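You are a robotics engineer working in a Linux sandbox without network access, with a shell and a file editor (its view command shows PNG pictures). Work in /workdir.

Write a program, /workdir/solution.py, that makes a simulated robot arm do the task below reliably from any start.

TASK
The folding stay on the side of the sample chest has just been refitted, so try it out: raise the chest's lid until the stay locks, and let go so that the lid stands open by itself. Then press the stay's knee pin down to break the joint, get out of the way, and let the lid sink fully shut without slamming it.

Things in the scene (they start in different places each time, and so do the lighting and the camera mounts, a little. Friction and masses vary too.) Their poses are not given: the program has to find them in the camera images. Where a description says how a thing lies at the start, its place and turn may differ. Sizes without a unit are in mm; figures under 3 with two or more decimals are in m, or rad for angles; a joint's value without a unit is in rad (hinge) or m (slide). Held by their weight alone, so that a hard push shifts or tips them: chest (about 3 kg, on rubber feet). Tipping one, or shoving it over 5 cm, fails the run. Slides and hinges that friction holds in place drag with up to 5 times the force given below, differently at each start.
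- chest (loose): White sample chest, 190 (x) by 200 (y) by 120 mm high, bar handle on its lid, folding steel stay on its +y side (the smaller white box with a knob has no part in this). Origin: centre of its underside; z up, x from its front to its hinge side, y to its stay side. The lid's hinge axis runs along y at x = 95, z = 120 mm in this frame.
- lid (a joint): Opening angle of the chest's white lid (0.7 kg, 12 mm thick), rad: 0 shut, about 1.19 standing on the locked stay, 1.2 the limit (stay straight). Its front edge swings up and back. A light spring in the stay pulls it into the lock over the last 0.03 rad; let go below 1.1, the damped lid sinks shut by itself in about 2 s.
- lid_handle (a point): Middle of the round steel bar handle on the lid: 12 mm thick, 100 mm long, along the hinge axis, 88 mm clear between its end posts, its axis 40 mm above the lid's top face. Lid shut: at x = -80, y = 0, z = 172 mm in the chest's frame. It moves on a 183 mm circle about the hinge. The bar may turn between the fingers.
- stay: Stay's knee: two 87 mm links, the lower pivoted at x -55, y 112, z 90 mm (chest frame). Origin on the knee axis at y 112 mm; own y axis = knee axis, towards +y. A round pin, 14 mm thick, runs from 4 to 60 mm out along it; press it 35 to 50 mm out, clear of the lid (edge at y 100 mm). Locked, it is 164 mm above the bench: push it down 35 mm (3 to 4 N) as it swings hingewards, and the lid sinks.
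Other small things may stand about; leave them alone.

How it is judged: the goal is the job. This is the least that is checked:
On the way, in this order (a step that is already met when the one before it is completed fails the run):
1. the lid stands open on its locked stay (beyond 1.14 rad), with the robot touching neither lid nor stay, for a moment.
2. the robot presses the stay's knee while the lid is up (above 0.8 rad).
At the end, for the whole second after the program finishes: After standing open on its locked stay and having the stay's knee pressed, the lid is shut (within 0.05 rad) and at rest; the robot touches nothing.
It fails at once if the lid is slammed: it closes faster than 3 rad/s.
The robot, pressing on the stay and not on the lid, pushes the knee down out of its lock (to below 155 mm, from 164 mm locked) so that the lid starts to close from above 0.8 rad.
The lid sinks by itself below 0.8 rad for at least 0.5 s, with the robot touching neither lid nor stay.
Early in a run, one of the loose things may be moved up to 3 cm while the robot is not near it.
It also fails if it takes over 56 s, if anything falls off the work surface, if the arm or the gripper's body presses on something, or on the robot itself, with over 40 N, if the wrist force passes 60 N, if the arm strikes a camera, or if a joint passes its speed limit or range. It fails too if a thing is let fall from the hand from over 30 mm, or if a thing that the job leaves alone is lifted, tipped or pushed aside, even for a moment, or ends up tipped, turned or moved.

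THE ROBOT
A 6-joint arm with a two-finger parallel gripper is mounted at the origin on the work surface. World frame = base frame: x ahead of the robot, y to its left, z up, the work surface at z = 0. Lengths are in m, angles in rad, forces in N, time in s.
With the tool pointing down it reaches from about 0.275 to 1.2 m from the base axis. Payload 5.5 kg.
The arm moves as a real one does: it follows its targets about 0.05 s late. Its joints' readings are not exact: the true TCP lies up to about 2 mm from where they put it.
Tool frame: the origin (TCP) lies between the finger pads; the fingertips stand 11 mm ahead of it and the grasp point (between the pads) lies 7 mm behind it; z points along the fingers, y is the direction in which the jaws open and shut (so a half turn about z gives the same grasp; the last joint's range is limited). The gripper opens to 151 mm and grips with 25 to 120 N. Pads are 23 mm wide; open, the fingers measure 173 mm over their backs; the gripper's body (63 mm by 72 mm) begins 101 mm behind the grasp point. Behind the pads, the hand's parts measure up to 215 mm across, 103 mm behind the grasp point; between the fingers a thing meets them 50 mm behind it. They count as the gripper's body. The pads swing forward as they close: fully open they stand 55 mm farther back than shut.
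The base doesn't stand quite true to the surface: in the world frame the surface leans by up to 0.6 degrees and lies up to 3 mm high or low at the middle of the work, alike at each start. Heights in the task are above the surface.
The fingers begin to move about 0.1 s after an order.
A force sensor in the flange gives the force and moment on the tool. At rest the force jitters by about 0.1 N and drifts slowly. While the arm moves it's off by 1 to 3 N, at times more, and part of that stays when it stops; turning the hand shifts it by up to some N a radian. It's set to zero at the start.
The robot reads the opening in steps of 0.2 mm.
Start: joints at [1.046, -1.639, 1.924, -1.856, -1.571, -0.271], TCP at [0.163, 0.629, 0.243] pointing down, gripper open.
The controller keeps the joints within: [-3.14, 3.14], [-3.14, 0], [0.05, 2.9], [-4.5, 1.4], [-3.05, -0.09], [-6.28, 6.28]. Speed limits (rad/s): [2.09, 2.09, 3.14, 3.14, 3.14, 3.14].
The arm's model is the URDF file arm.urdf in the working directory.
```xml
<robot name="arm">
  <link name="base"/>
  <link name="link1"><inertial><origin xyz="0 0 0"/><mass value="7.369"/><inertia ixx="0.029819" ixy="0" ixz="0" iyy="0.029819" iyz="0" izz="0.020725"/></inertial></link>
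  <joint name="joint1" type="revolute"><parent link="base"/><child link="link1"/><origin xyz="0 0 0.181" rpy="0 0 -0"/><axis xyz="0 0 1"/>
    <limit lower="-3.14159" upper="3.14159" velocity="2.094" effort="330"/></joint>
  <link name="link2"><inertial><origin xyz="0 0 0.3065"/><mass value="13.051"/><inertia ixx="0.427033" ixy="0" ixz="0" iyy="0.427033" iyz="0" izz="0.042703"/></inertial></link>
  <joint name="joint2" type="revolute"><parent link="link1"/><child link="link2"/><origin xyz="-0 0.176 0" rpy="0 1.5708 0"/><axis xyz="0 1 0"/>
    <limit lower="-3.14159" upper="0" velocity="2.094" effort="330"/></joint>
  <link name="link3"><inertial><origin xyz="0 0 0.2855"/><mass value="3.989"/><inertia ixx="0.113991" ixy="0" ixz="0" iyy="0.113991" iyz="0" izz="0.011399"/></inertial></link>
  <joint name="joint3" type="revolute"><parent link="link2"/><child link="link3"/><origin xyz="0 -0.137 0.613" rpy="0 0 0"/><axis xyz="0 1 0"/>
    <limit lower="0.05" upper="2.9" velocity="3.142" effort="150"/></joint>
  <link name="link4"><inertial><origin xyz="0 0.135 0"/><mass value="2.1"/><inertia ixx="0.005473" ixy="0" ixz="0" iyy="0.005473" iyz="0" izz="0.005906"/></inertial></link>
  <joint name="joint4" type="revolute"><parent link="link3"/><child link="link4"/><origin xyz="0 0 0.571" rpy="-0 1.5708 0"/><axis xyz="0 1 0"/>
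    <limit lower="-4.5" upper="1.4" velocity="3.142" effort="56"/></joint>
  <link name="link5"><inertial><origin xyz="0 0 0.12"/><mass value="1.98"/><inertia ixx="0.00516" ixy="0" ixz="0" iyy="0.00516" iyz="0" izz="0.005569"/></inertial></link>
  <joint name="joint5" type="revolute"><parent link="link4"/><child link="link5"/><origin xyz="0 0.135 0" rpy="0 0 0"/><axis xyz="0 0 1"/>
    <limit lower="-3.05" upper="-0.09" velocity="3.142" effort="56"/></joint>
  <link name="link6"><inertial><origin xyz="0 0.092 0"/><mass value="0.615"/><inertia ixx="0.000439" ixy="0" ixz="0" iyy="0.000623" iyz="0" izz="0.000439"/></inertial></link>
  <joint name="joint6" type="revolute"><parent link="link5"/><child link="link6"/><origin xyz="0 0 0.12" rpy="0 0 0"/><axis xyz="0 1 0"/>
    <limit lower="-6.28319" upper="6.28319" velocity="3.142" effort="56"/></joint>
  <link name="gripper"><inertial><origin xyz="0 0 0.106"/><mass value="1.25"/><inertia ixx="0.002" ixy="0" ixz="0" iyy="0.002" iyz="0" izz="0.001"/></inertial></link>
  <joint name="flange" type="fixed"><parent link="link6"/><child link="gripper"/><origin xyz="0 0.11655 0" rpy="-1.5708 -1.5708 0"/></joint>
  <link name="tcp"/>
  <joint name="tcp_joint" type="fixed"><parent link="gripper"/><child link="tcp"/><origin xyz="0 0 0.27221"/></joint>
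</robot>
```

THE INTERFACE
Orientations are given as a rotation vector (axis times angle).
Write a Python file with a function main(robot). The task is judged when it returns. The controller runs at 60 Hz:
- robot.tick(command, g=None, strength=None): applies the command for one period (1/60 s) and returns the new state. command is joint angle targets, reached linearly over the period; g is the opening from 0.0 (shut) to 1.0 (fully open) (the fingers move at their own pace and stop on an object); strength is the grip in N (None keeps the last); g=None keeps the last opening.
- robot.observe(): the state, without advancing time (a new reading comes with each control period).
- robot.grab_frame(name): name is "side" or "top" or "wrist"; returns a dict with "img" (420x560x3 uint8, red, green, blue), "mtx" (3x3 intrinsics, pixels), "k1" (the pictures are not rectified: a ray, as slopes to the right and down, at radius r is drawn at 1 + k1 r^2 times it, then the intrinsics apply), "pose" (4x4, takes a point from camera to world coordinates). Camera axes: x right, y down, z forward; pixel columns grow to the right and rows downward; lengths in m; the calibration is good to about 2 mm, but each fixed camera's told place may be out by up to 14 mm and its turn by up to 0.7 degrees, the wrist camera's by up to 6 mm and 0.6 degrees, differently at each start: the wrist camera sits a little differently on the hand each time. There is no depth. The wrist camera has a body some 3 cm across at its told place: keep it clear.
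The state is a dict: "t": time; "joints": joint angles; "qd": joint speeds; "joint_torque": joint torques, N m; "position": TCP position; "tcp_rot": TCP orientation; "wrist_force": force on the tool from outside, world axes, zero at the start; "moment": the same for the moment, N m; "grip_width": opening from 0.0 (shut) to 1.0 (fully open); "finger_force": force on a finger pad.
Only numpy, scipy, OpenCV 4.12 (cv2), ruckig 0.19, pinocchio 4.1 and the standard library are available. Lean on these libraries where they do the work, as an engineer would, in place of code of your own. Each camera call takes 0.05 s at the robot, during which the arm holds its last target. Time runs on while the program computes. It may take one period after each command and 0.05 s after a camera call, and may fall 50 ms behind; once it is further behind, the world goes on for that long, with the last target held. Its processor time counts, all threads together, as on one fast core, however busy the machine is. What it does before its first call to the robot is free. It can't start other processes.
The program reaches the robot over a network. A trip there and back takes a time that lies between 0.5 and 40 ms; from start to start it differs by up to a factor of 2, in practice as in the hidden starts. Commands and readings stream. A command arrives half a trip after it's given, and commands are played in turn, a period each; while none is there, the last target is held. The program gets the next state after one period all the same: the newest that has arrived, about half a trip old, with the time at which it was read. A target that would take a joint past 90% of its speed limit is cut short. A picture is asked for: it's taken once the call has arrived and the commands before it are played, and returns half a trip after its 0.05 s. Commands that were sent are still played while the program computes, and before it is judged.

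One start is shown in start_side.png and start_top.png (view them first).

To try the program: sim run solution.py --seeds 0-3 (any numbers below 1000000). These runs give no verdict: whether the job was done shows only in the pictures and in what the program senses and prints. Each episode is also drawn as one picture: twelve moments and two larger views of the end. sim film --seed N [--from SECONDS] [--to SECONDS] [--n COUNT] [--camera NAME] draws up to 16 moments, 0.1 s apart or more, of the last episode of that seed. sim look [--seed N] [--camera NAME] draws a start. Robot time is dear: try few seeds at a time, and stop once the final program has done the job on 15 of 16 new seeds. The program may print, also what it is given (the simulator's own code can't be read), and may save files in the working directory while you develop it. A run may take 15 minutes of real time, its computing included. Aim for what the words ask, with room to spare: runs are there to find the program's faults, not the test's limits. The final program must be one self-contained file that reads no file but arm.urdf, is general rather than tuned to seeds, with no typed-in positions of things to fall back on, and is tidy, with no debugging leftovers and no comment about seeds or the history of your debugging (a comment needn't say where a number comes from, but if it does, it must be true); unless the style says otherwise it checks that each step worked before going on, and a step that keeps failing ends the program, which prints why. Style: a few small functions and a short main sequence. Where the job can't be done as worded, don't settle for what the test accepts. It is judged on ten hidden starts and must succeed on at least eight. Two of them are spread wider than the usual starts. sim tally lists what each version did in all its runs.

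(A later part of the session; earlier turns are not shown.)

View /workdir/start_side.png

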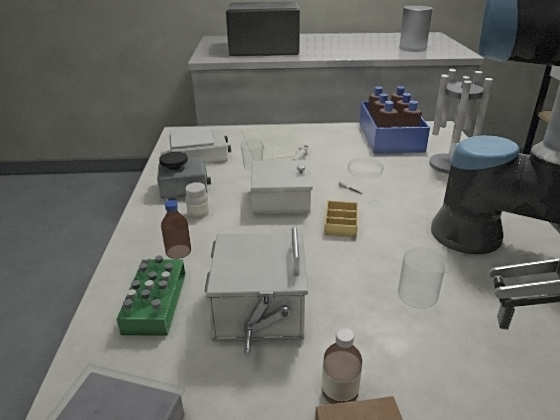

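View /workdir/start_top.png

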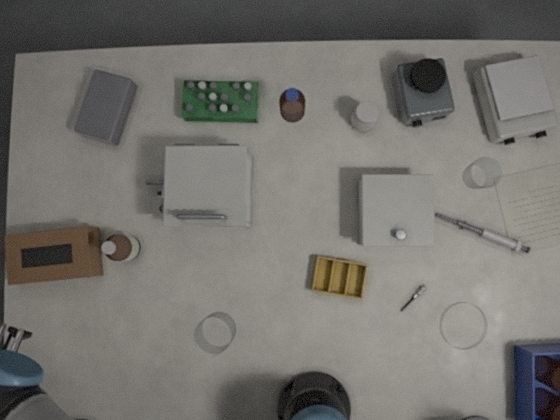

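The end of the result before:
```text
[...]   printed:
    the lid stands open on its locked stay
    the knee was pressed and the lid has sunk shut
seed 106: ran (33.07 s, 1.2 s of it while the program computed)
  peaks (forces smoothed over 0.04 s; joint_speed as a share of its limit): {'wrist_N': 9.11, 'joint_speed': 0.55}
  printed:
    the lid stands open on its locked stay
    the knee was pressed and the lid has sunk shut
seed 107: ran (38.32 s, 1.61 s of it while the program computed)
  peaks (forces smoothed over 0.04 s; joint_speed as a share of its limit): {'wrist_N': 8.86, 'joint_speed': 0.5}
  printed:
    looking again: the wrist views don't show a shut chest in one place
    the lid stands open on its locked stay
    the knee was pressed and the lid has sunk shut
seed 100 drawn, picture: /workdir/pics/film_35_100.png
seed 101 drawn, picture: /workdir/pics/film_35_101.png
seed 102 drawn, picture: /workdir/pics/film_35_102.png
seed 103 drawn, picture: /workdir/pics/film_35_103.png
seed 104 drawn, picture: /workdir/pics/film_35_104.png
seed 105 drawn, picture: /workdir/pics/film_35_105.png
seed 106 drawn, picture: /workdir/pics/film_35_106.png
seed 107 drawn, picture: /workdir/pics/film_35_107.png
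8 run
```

```bash
cd /workdir; sim run solution.py --seeds 108-115 | grep -v drawn; python3 - <<'E'
import cv2,glob,numpy as np
fs=sorted(glob.glob('pics/film_*_1[01][0-9].png'),key=lambda f:f[-7:])
for k,n in((0,'a'),(8,'b')):
    rows=[]
    for f in fs[k:k+8]:
        im=cv2.imread(f);c=lambda i:im[i//4*225:i//4*225+225,i%4*300:i%4*300+300]
        rows.append(np.hstack([c(0),c(7),c(8),c(9),c(11),cv2.resize(im[675:,:600],(300,225),interpolation=cv2.INTER_AREA)]))
    cv2.imwrite(n+'.png',np.vstack(rows))
E
sim tally
```

View /workdir/a.png

View /workdir/b.png

```text
seed 108: ran (32.97 s, 1.55 s of it while the program computed)
  peaks (forces smoothed over 0.04 s; joint_speed as a share of its limit): {'wrist_N': 9.09, 'joint_speed': 0.46}
  printed:
    the lid stands open on its locked stay
    the knee was pressed and the lid has sunk shut
seed 109: ran (39.0 s, 1.81 s of it while the program computed)
  peaks (forces smoothed over 0.04 s; joint_speed as a share of its limit): {'wrist_N': 8.77, 'joint_speed': 0.62}
  printed:
    looking again: the wrist views don't show a shut chest in one place
    the lid stands open on its locked stay
    the knee was pressed and the lid has sunk shut
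seed 110: ran (38.82 s, 1.9 s of it while the program computed)
  peaks (forces smoothed over 0.04 s; joint_speed as a share of its limit): {'wrist_N': 8.86, 'joint_speed': 0.57}
  printed:
    looking again: the wrist views don't show a shut chest in one place
    the lid stands open on its locked stay
    the knee was pressed and the lid has sunk shut
seed 111: ran (38.23 s, 1.4 s of it while the program computed)
  peaks (forces smoothed over 0.04 s; joint_speed as a share of its limit): {'wrist_N': 8.42, 'joint_speed': 0.57}
  printed:
    looking again: the wrist views don't show a shut chest in one place
    the lid stands open on its locked stay
    the knee was pressed and the lid has sunk shut
seed 112: ran (32.56 s, 1.46 s of it while the program computed)
  peaks (forces smoothed over 0.04 s; joint_speed as a share of its limit): {'wrist_N': 8.49, 'joint_speed': 0.57}
  printed:
    the lid stands open on its locked stay
    the knee was pressed and the lid has sunk shut
seed 113: ran (39.88 s, 1.76 s of it while the program computed)
  peaks (forces smoothed over 0.04 s; joint_speed as a share of its limit): {'wrist_N': 9.07, 'joint_speed': 0.44}
  printed:
    looking again: the wrist views don't show a shut chest in one place
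    the lid stands open on its locked stay
    the knee was pressed and the lid has sunk shut
seed 114: ran (33.22 s, 1.18 s of it while the program computed)
  peaks (forces smoothed over 0.04 s; joint_speed as a share of its limit): {'wrist_N': 8.98, 'joint_speed': 0.65}
  printed:
    the lid stands open on its locked stay
    the knee was pressed and the lid has sunk shut
seed 115: ran (33.12 s, 1.26 s of it while the program computed)
  peaks (forces smoothed over 0.04 s; joint_speed as a share of its limit): {'wrist_N': 8.56, 'joint_speed': 0.53}
  printed:
    the lid stands open on its locked stay
    the knee was pressed and the lid has sunk shut
8 run
version 1, dev/grab.py: 1 runs, on seeds 1; peak wrist force 0 N, highest fall 0 mm, largest shift of a thing to be left alone 0 mm
version 2, dev/grab.py: 12 runs, on seeds 2-13; peak wrist force 0 N, highest fall 0 mm, largest shift of a thing to be left alone 0 mm
version 3, dev/t1.py: 3 runs, on seeds 1-3; peak wrist force 4 N, highest fall 0 mm, largest shift of a thing to be left alone 0 mm
version 4, dev/t2.py: 1 runs, on seeds 2; peak wrist force 11 N, highest fall 0 mm, largest shift of a thing to be left alone 0 mm
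version 5, dev/t3.py: 4 runs, on seeds 3-6; peak wrist force 18 N, highest fall 0 mm, largest shift of a thing to be left alone 0 mm
version 6, dev/t4.py: 4 runs, on seeds 10-13; peak wrist force 9 N, highest fall 0 mm, largest shift of a thing to be left alone 0 mm
version 7, dev/t5.py: 2 runs, on seeds 11-12; peak wrist force 9 N, highest fall 0 mm, largest shift of a thing to be left alone 0 mm
version 8, solution.py as it stands: 16 runs, on seeds 100-115; peak wrist force 11 N, highest fall 0 mm, largest shift of a thing to be left alone 0 mm
```

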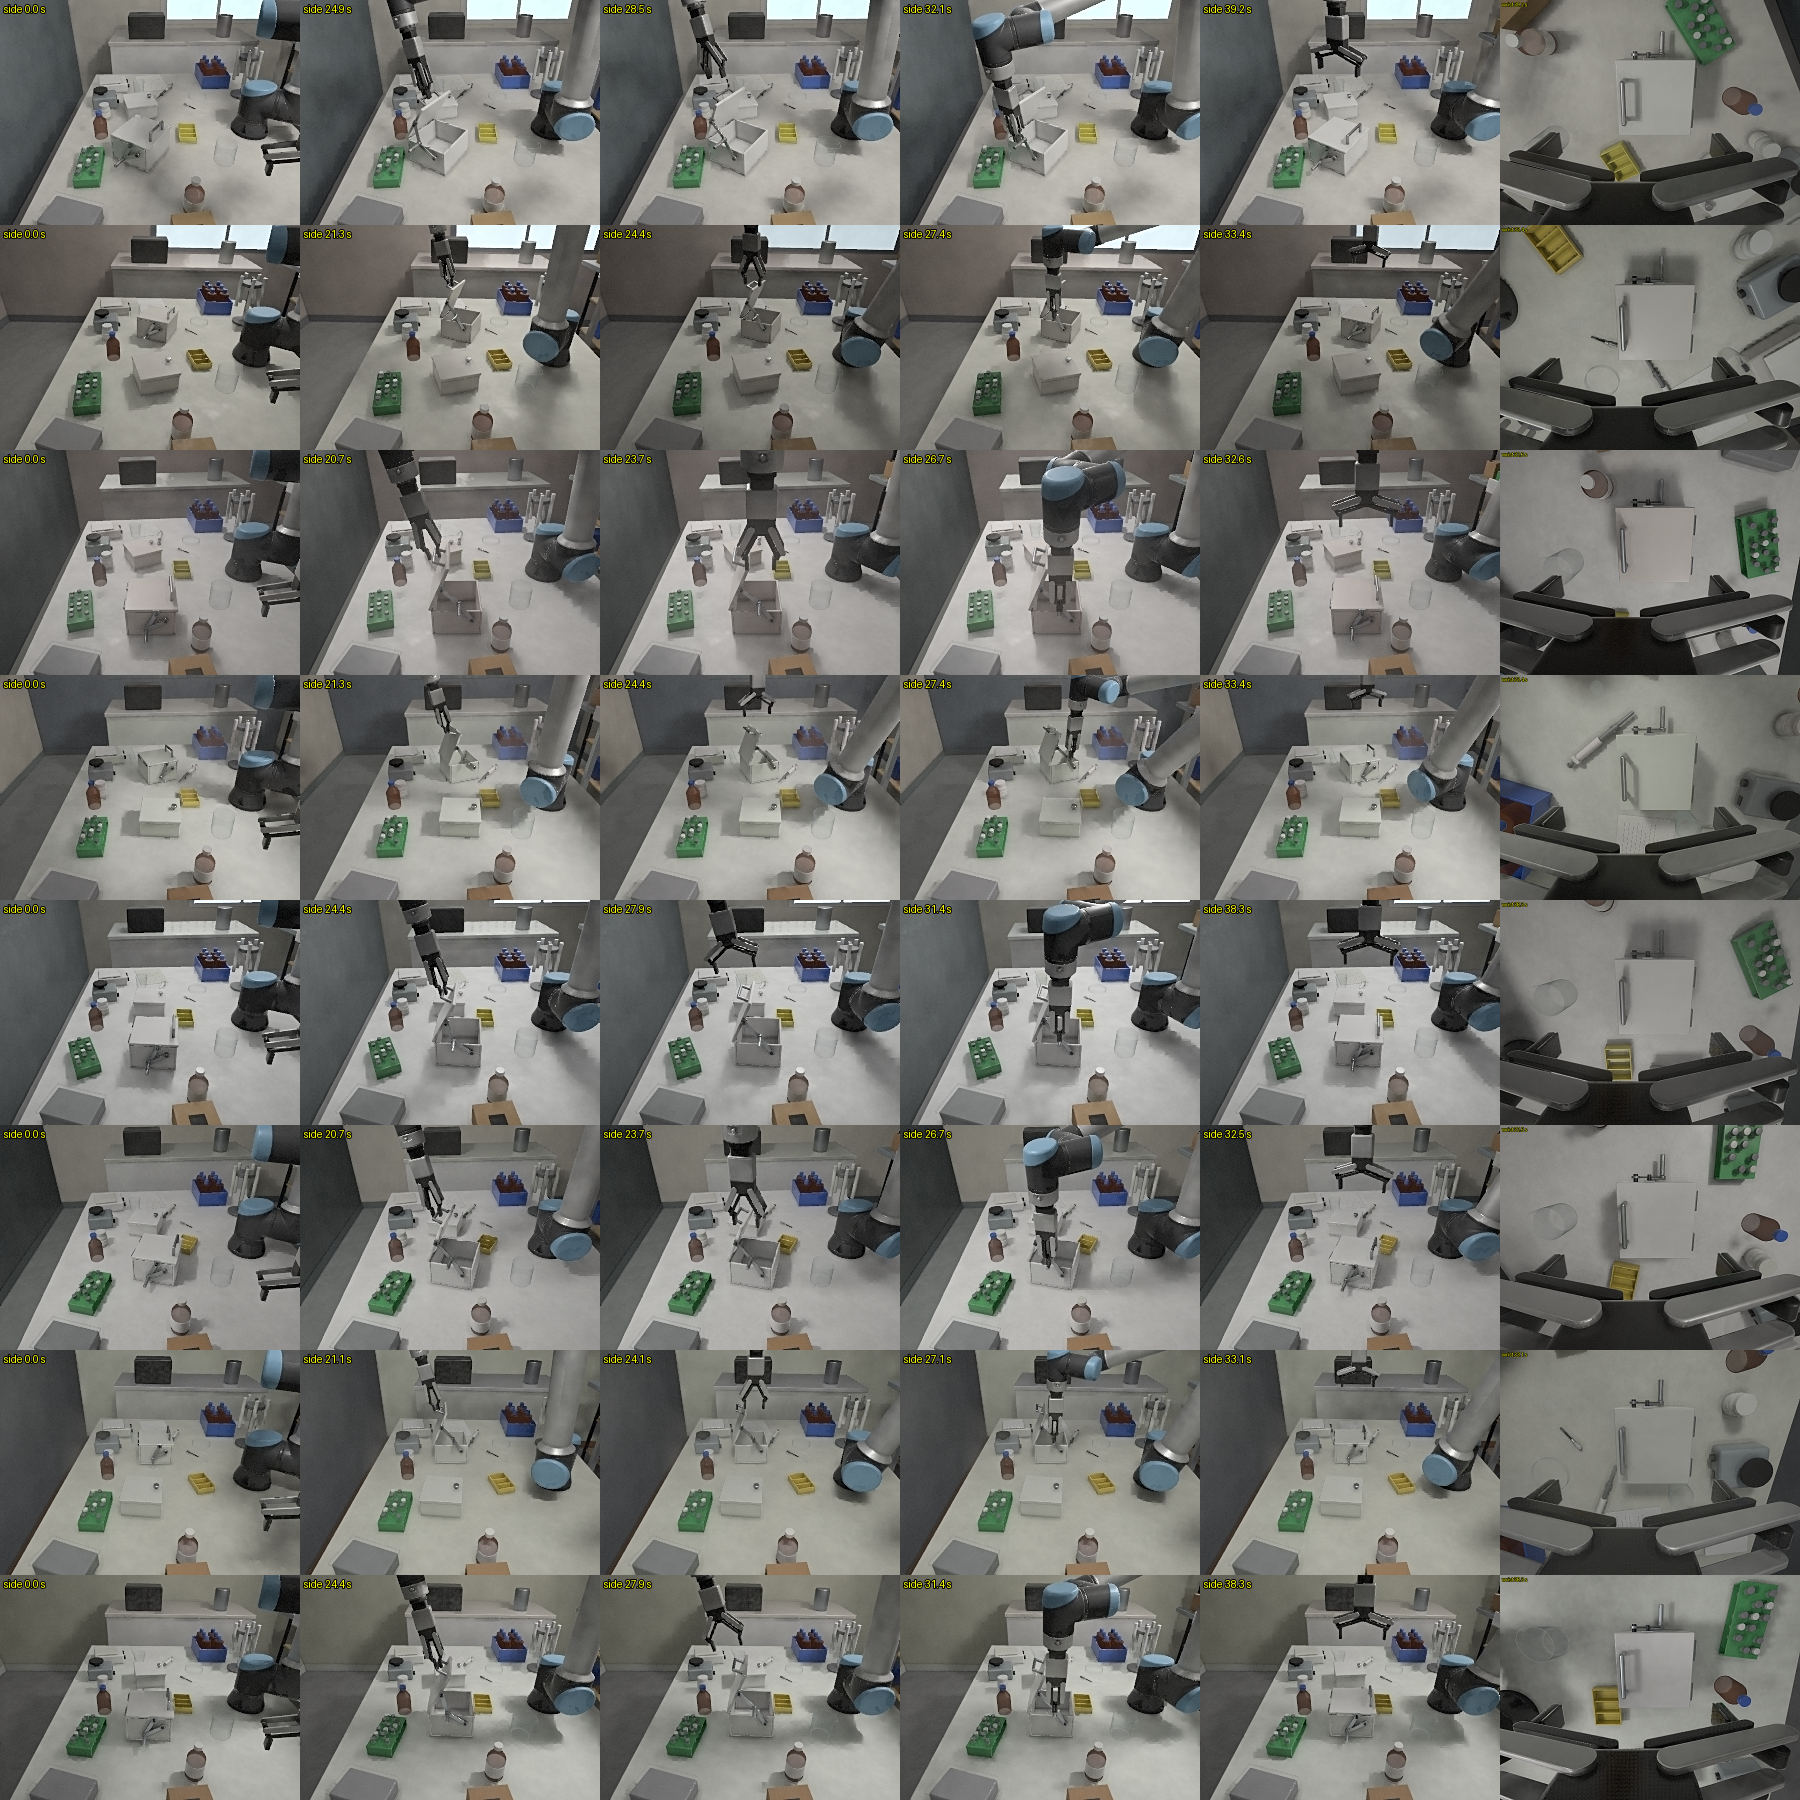

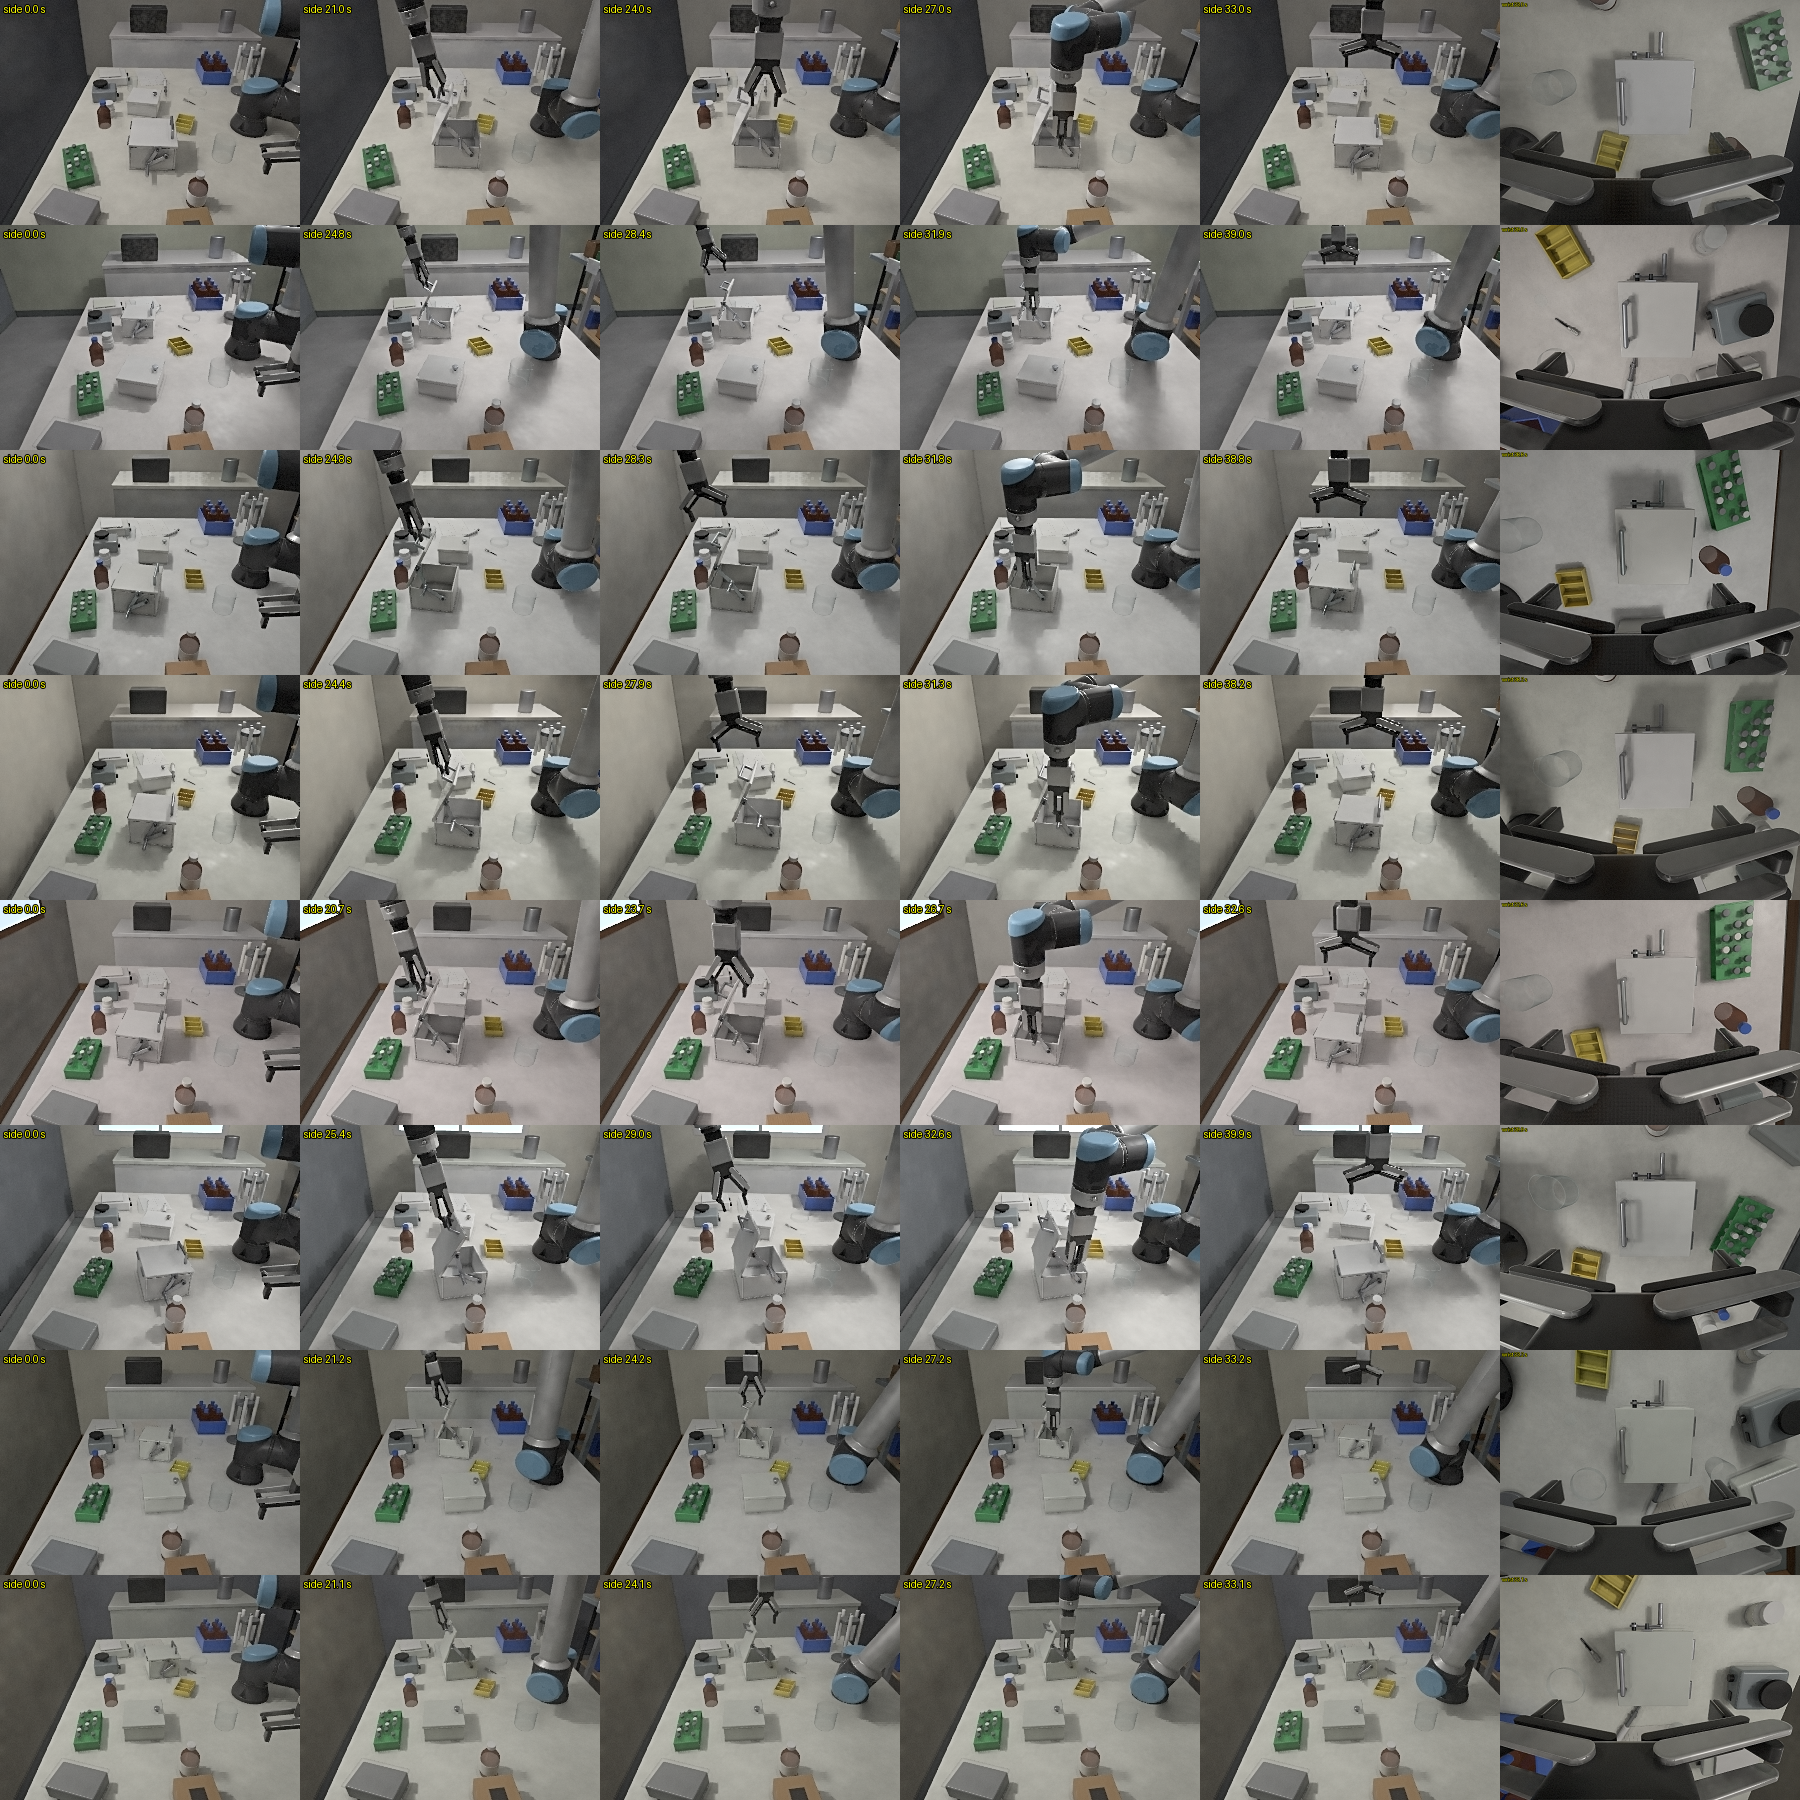

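```bash
cd /workdir; python3 - <<'E'
import cv2,glob,numpy as np
fs=sorted(glob.glob('pics/film_*_1[01][0-9].png'),key=lambda f:f[-7:]);t=[]
for f in fs:
    g=cv2.imread(f,0);a,b=g[:225,:300],g[450:675,900:1200]
    im=cv2.resize(np.dstack([b,b,a])[60:200,70:220],None,fx=2.6,fy=2.6,interpolation=cv2.INTER_CUBIC);cv2.putText(im,f[-7:-4],(5,25),0,.8,(0,255,255),2);t.append(im)
cv2.imwrite('a.png',np.vstack([np.hstack(t[i:i+4]) for i in range(0,16,4)]))
E
```

View /workdir/a.png

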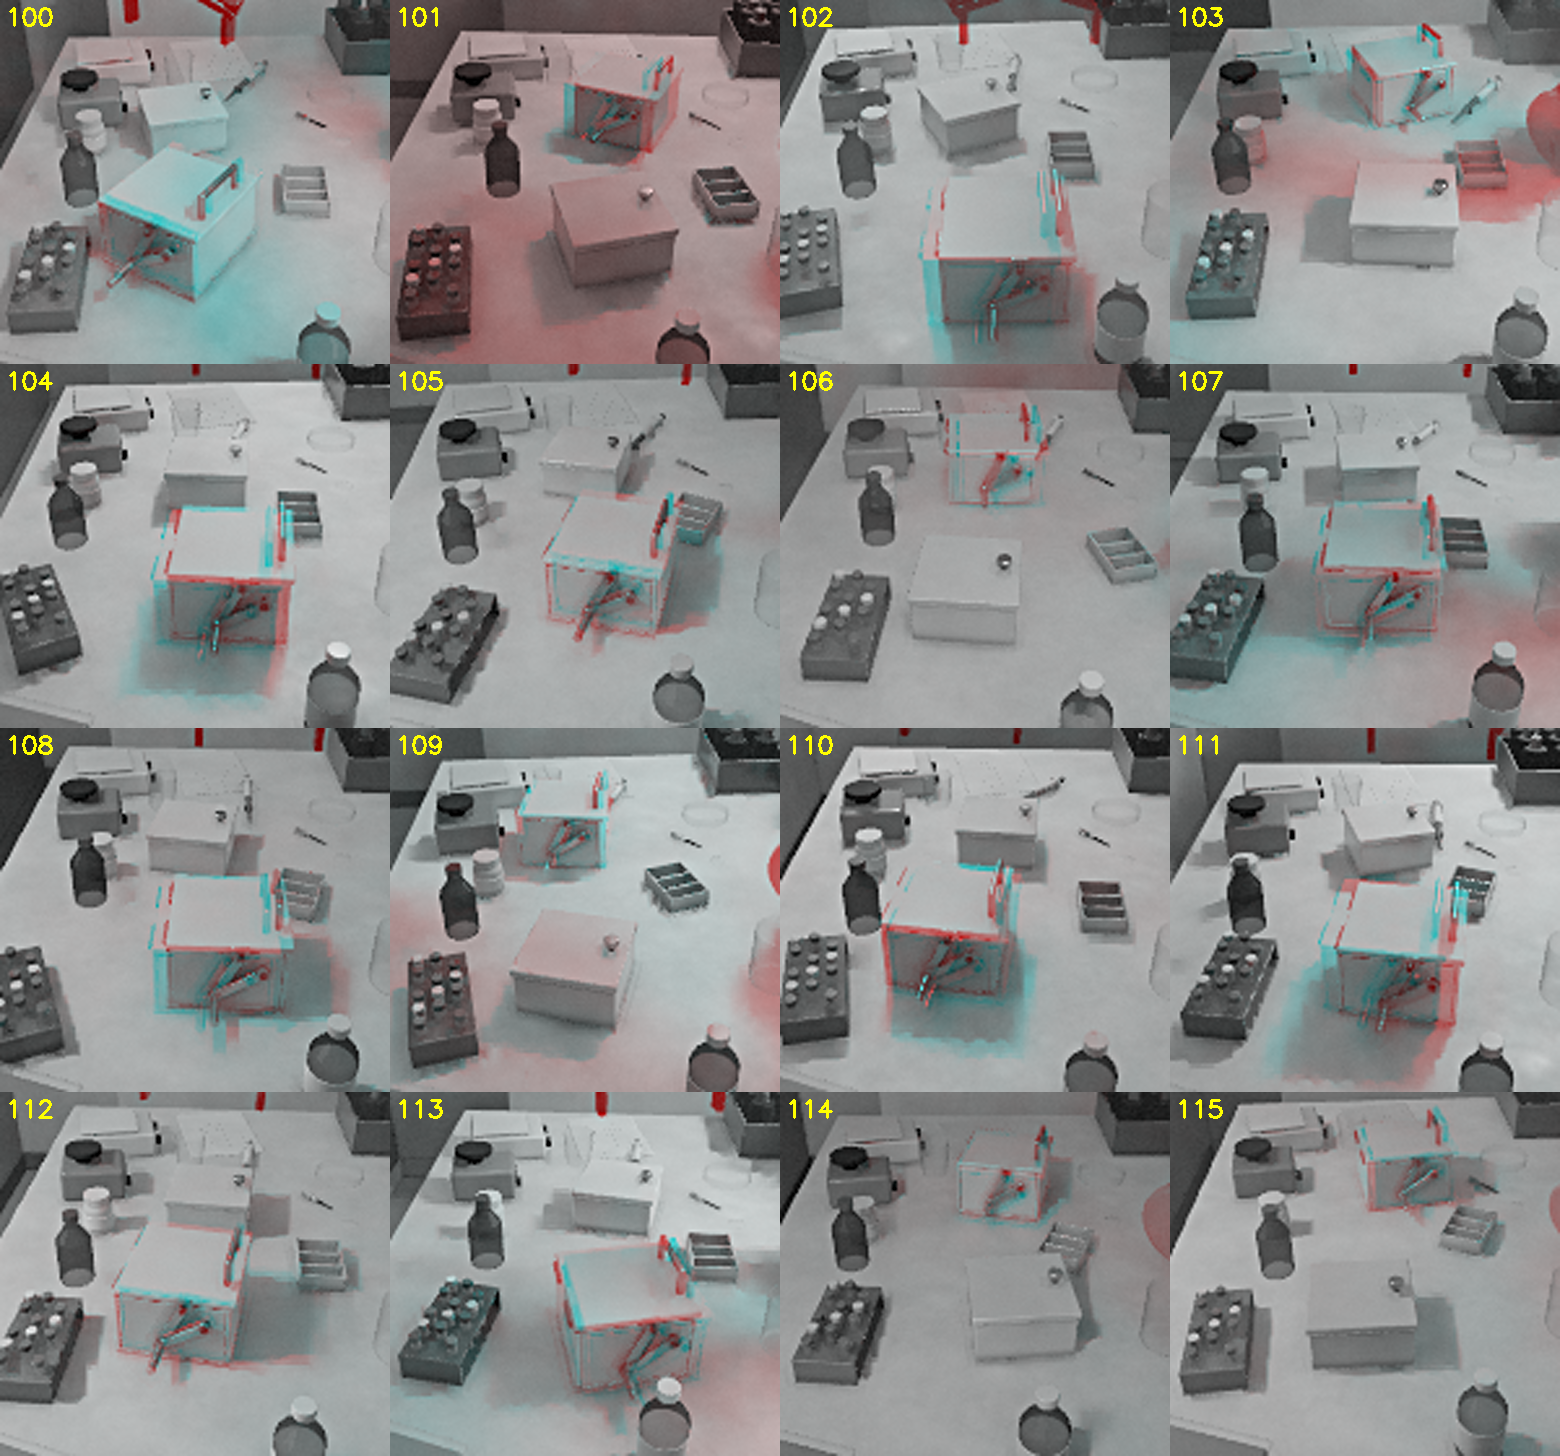

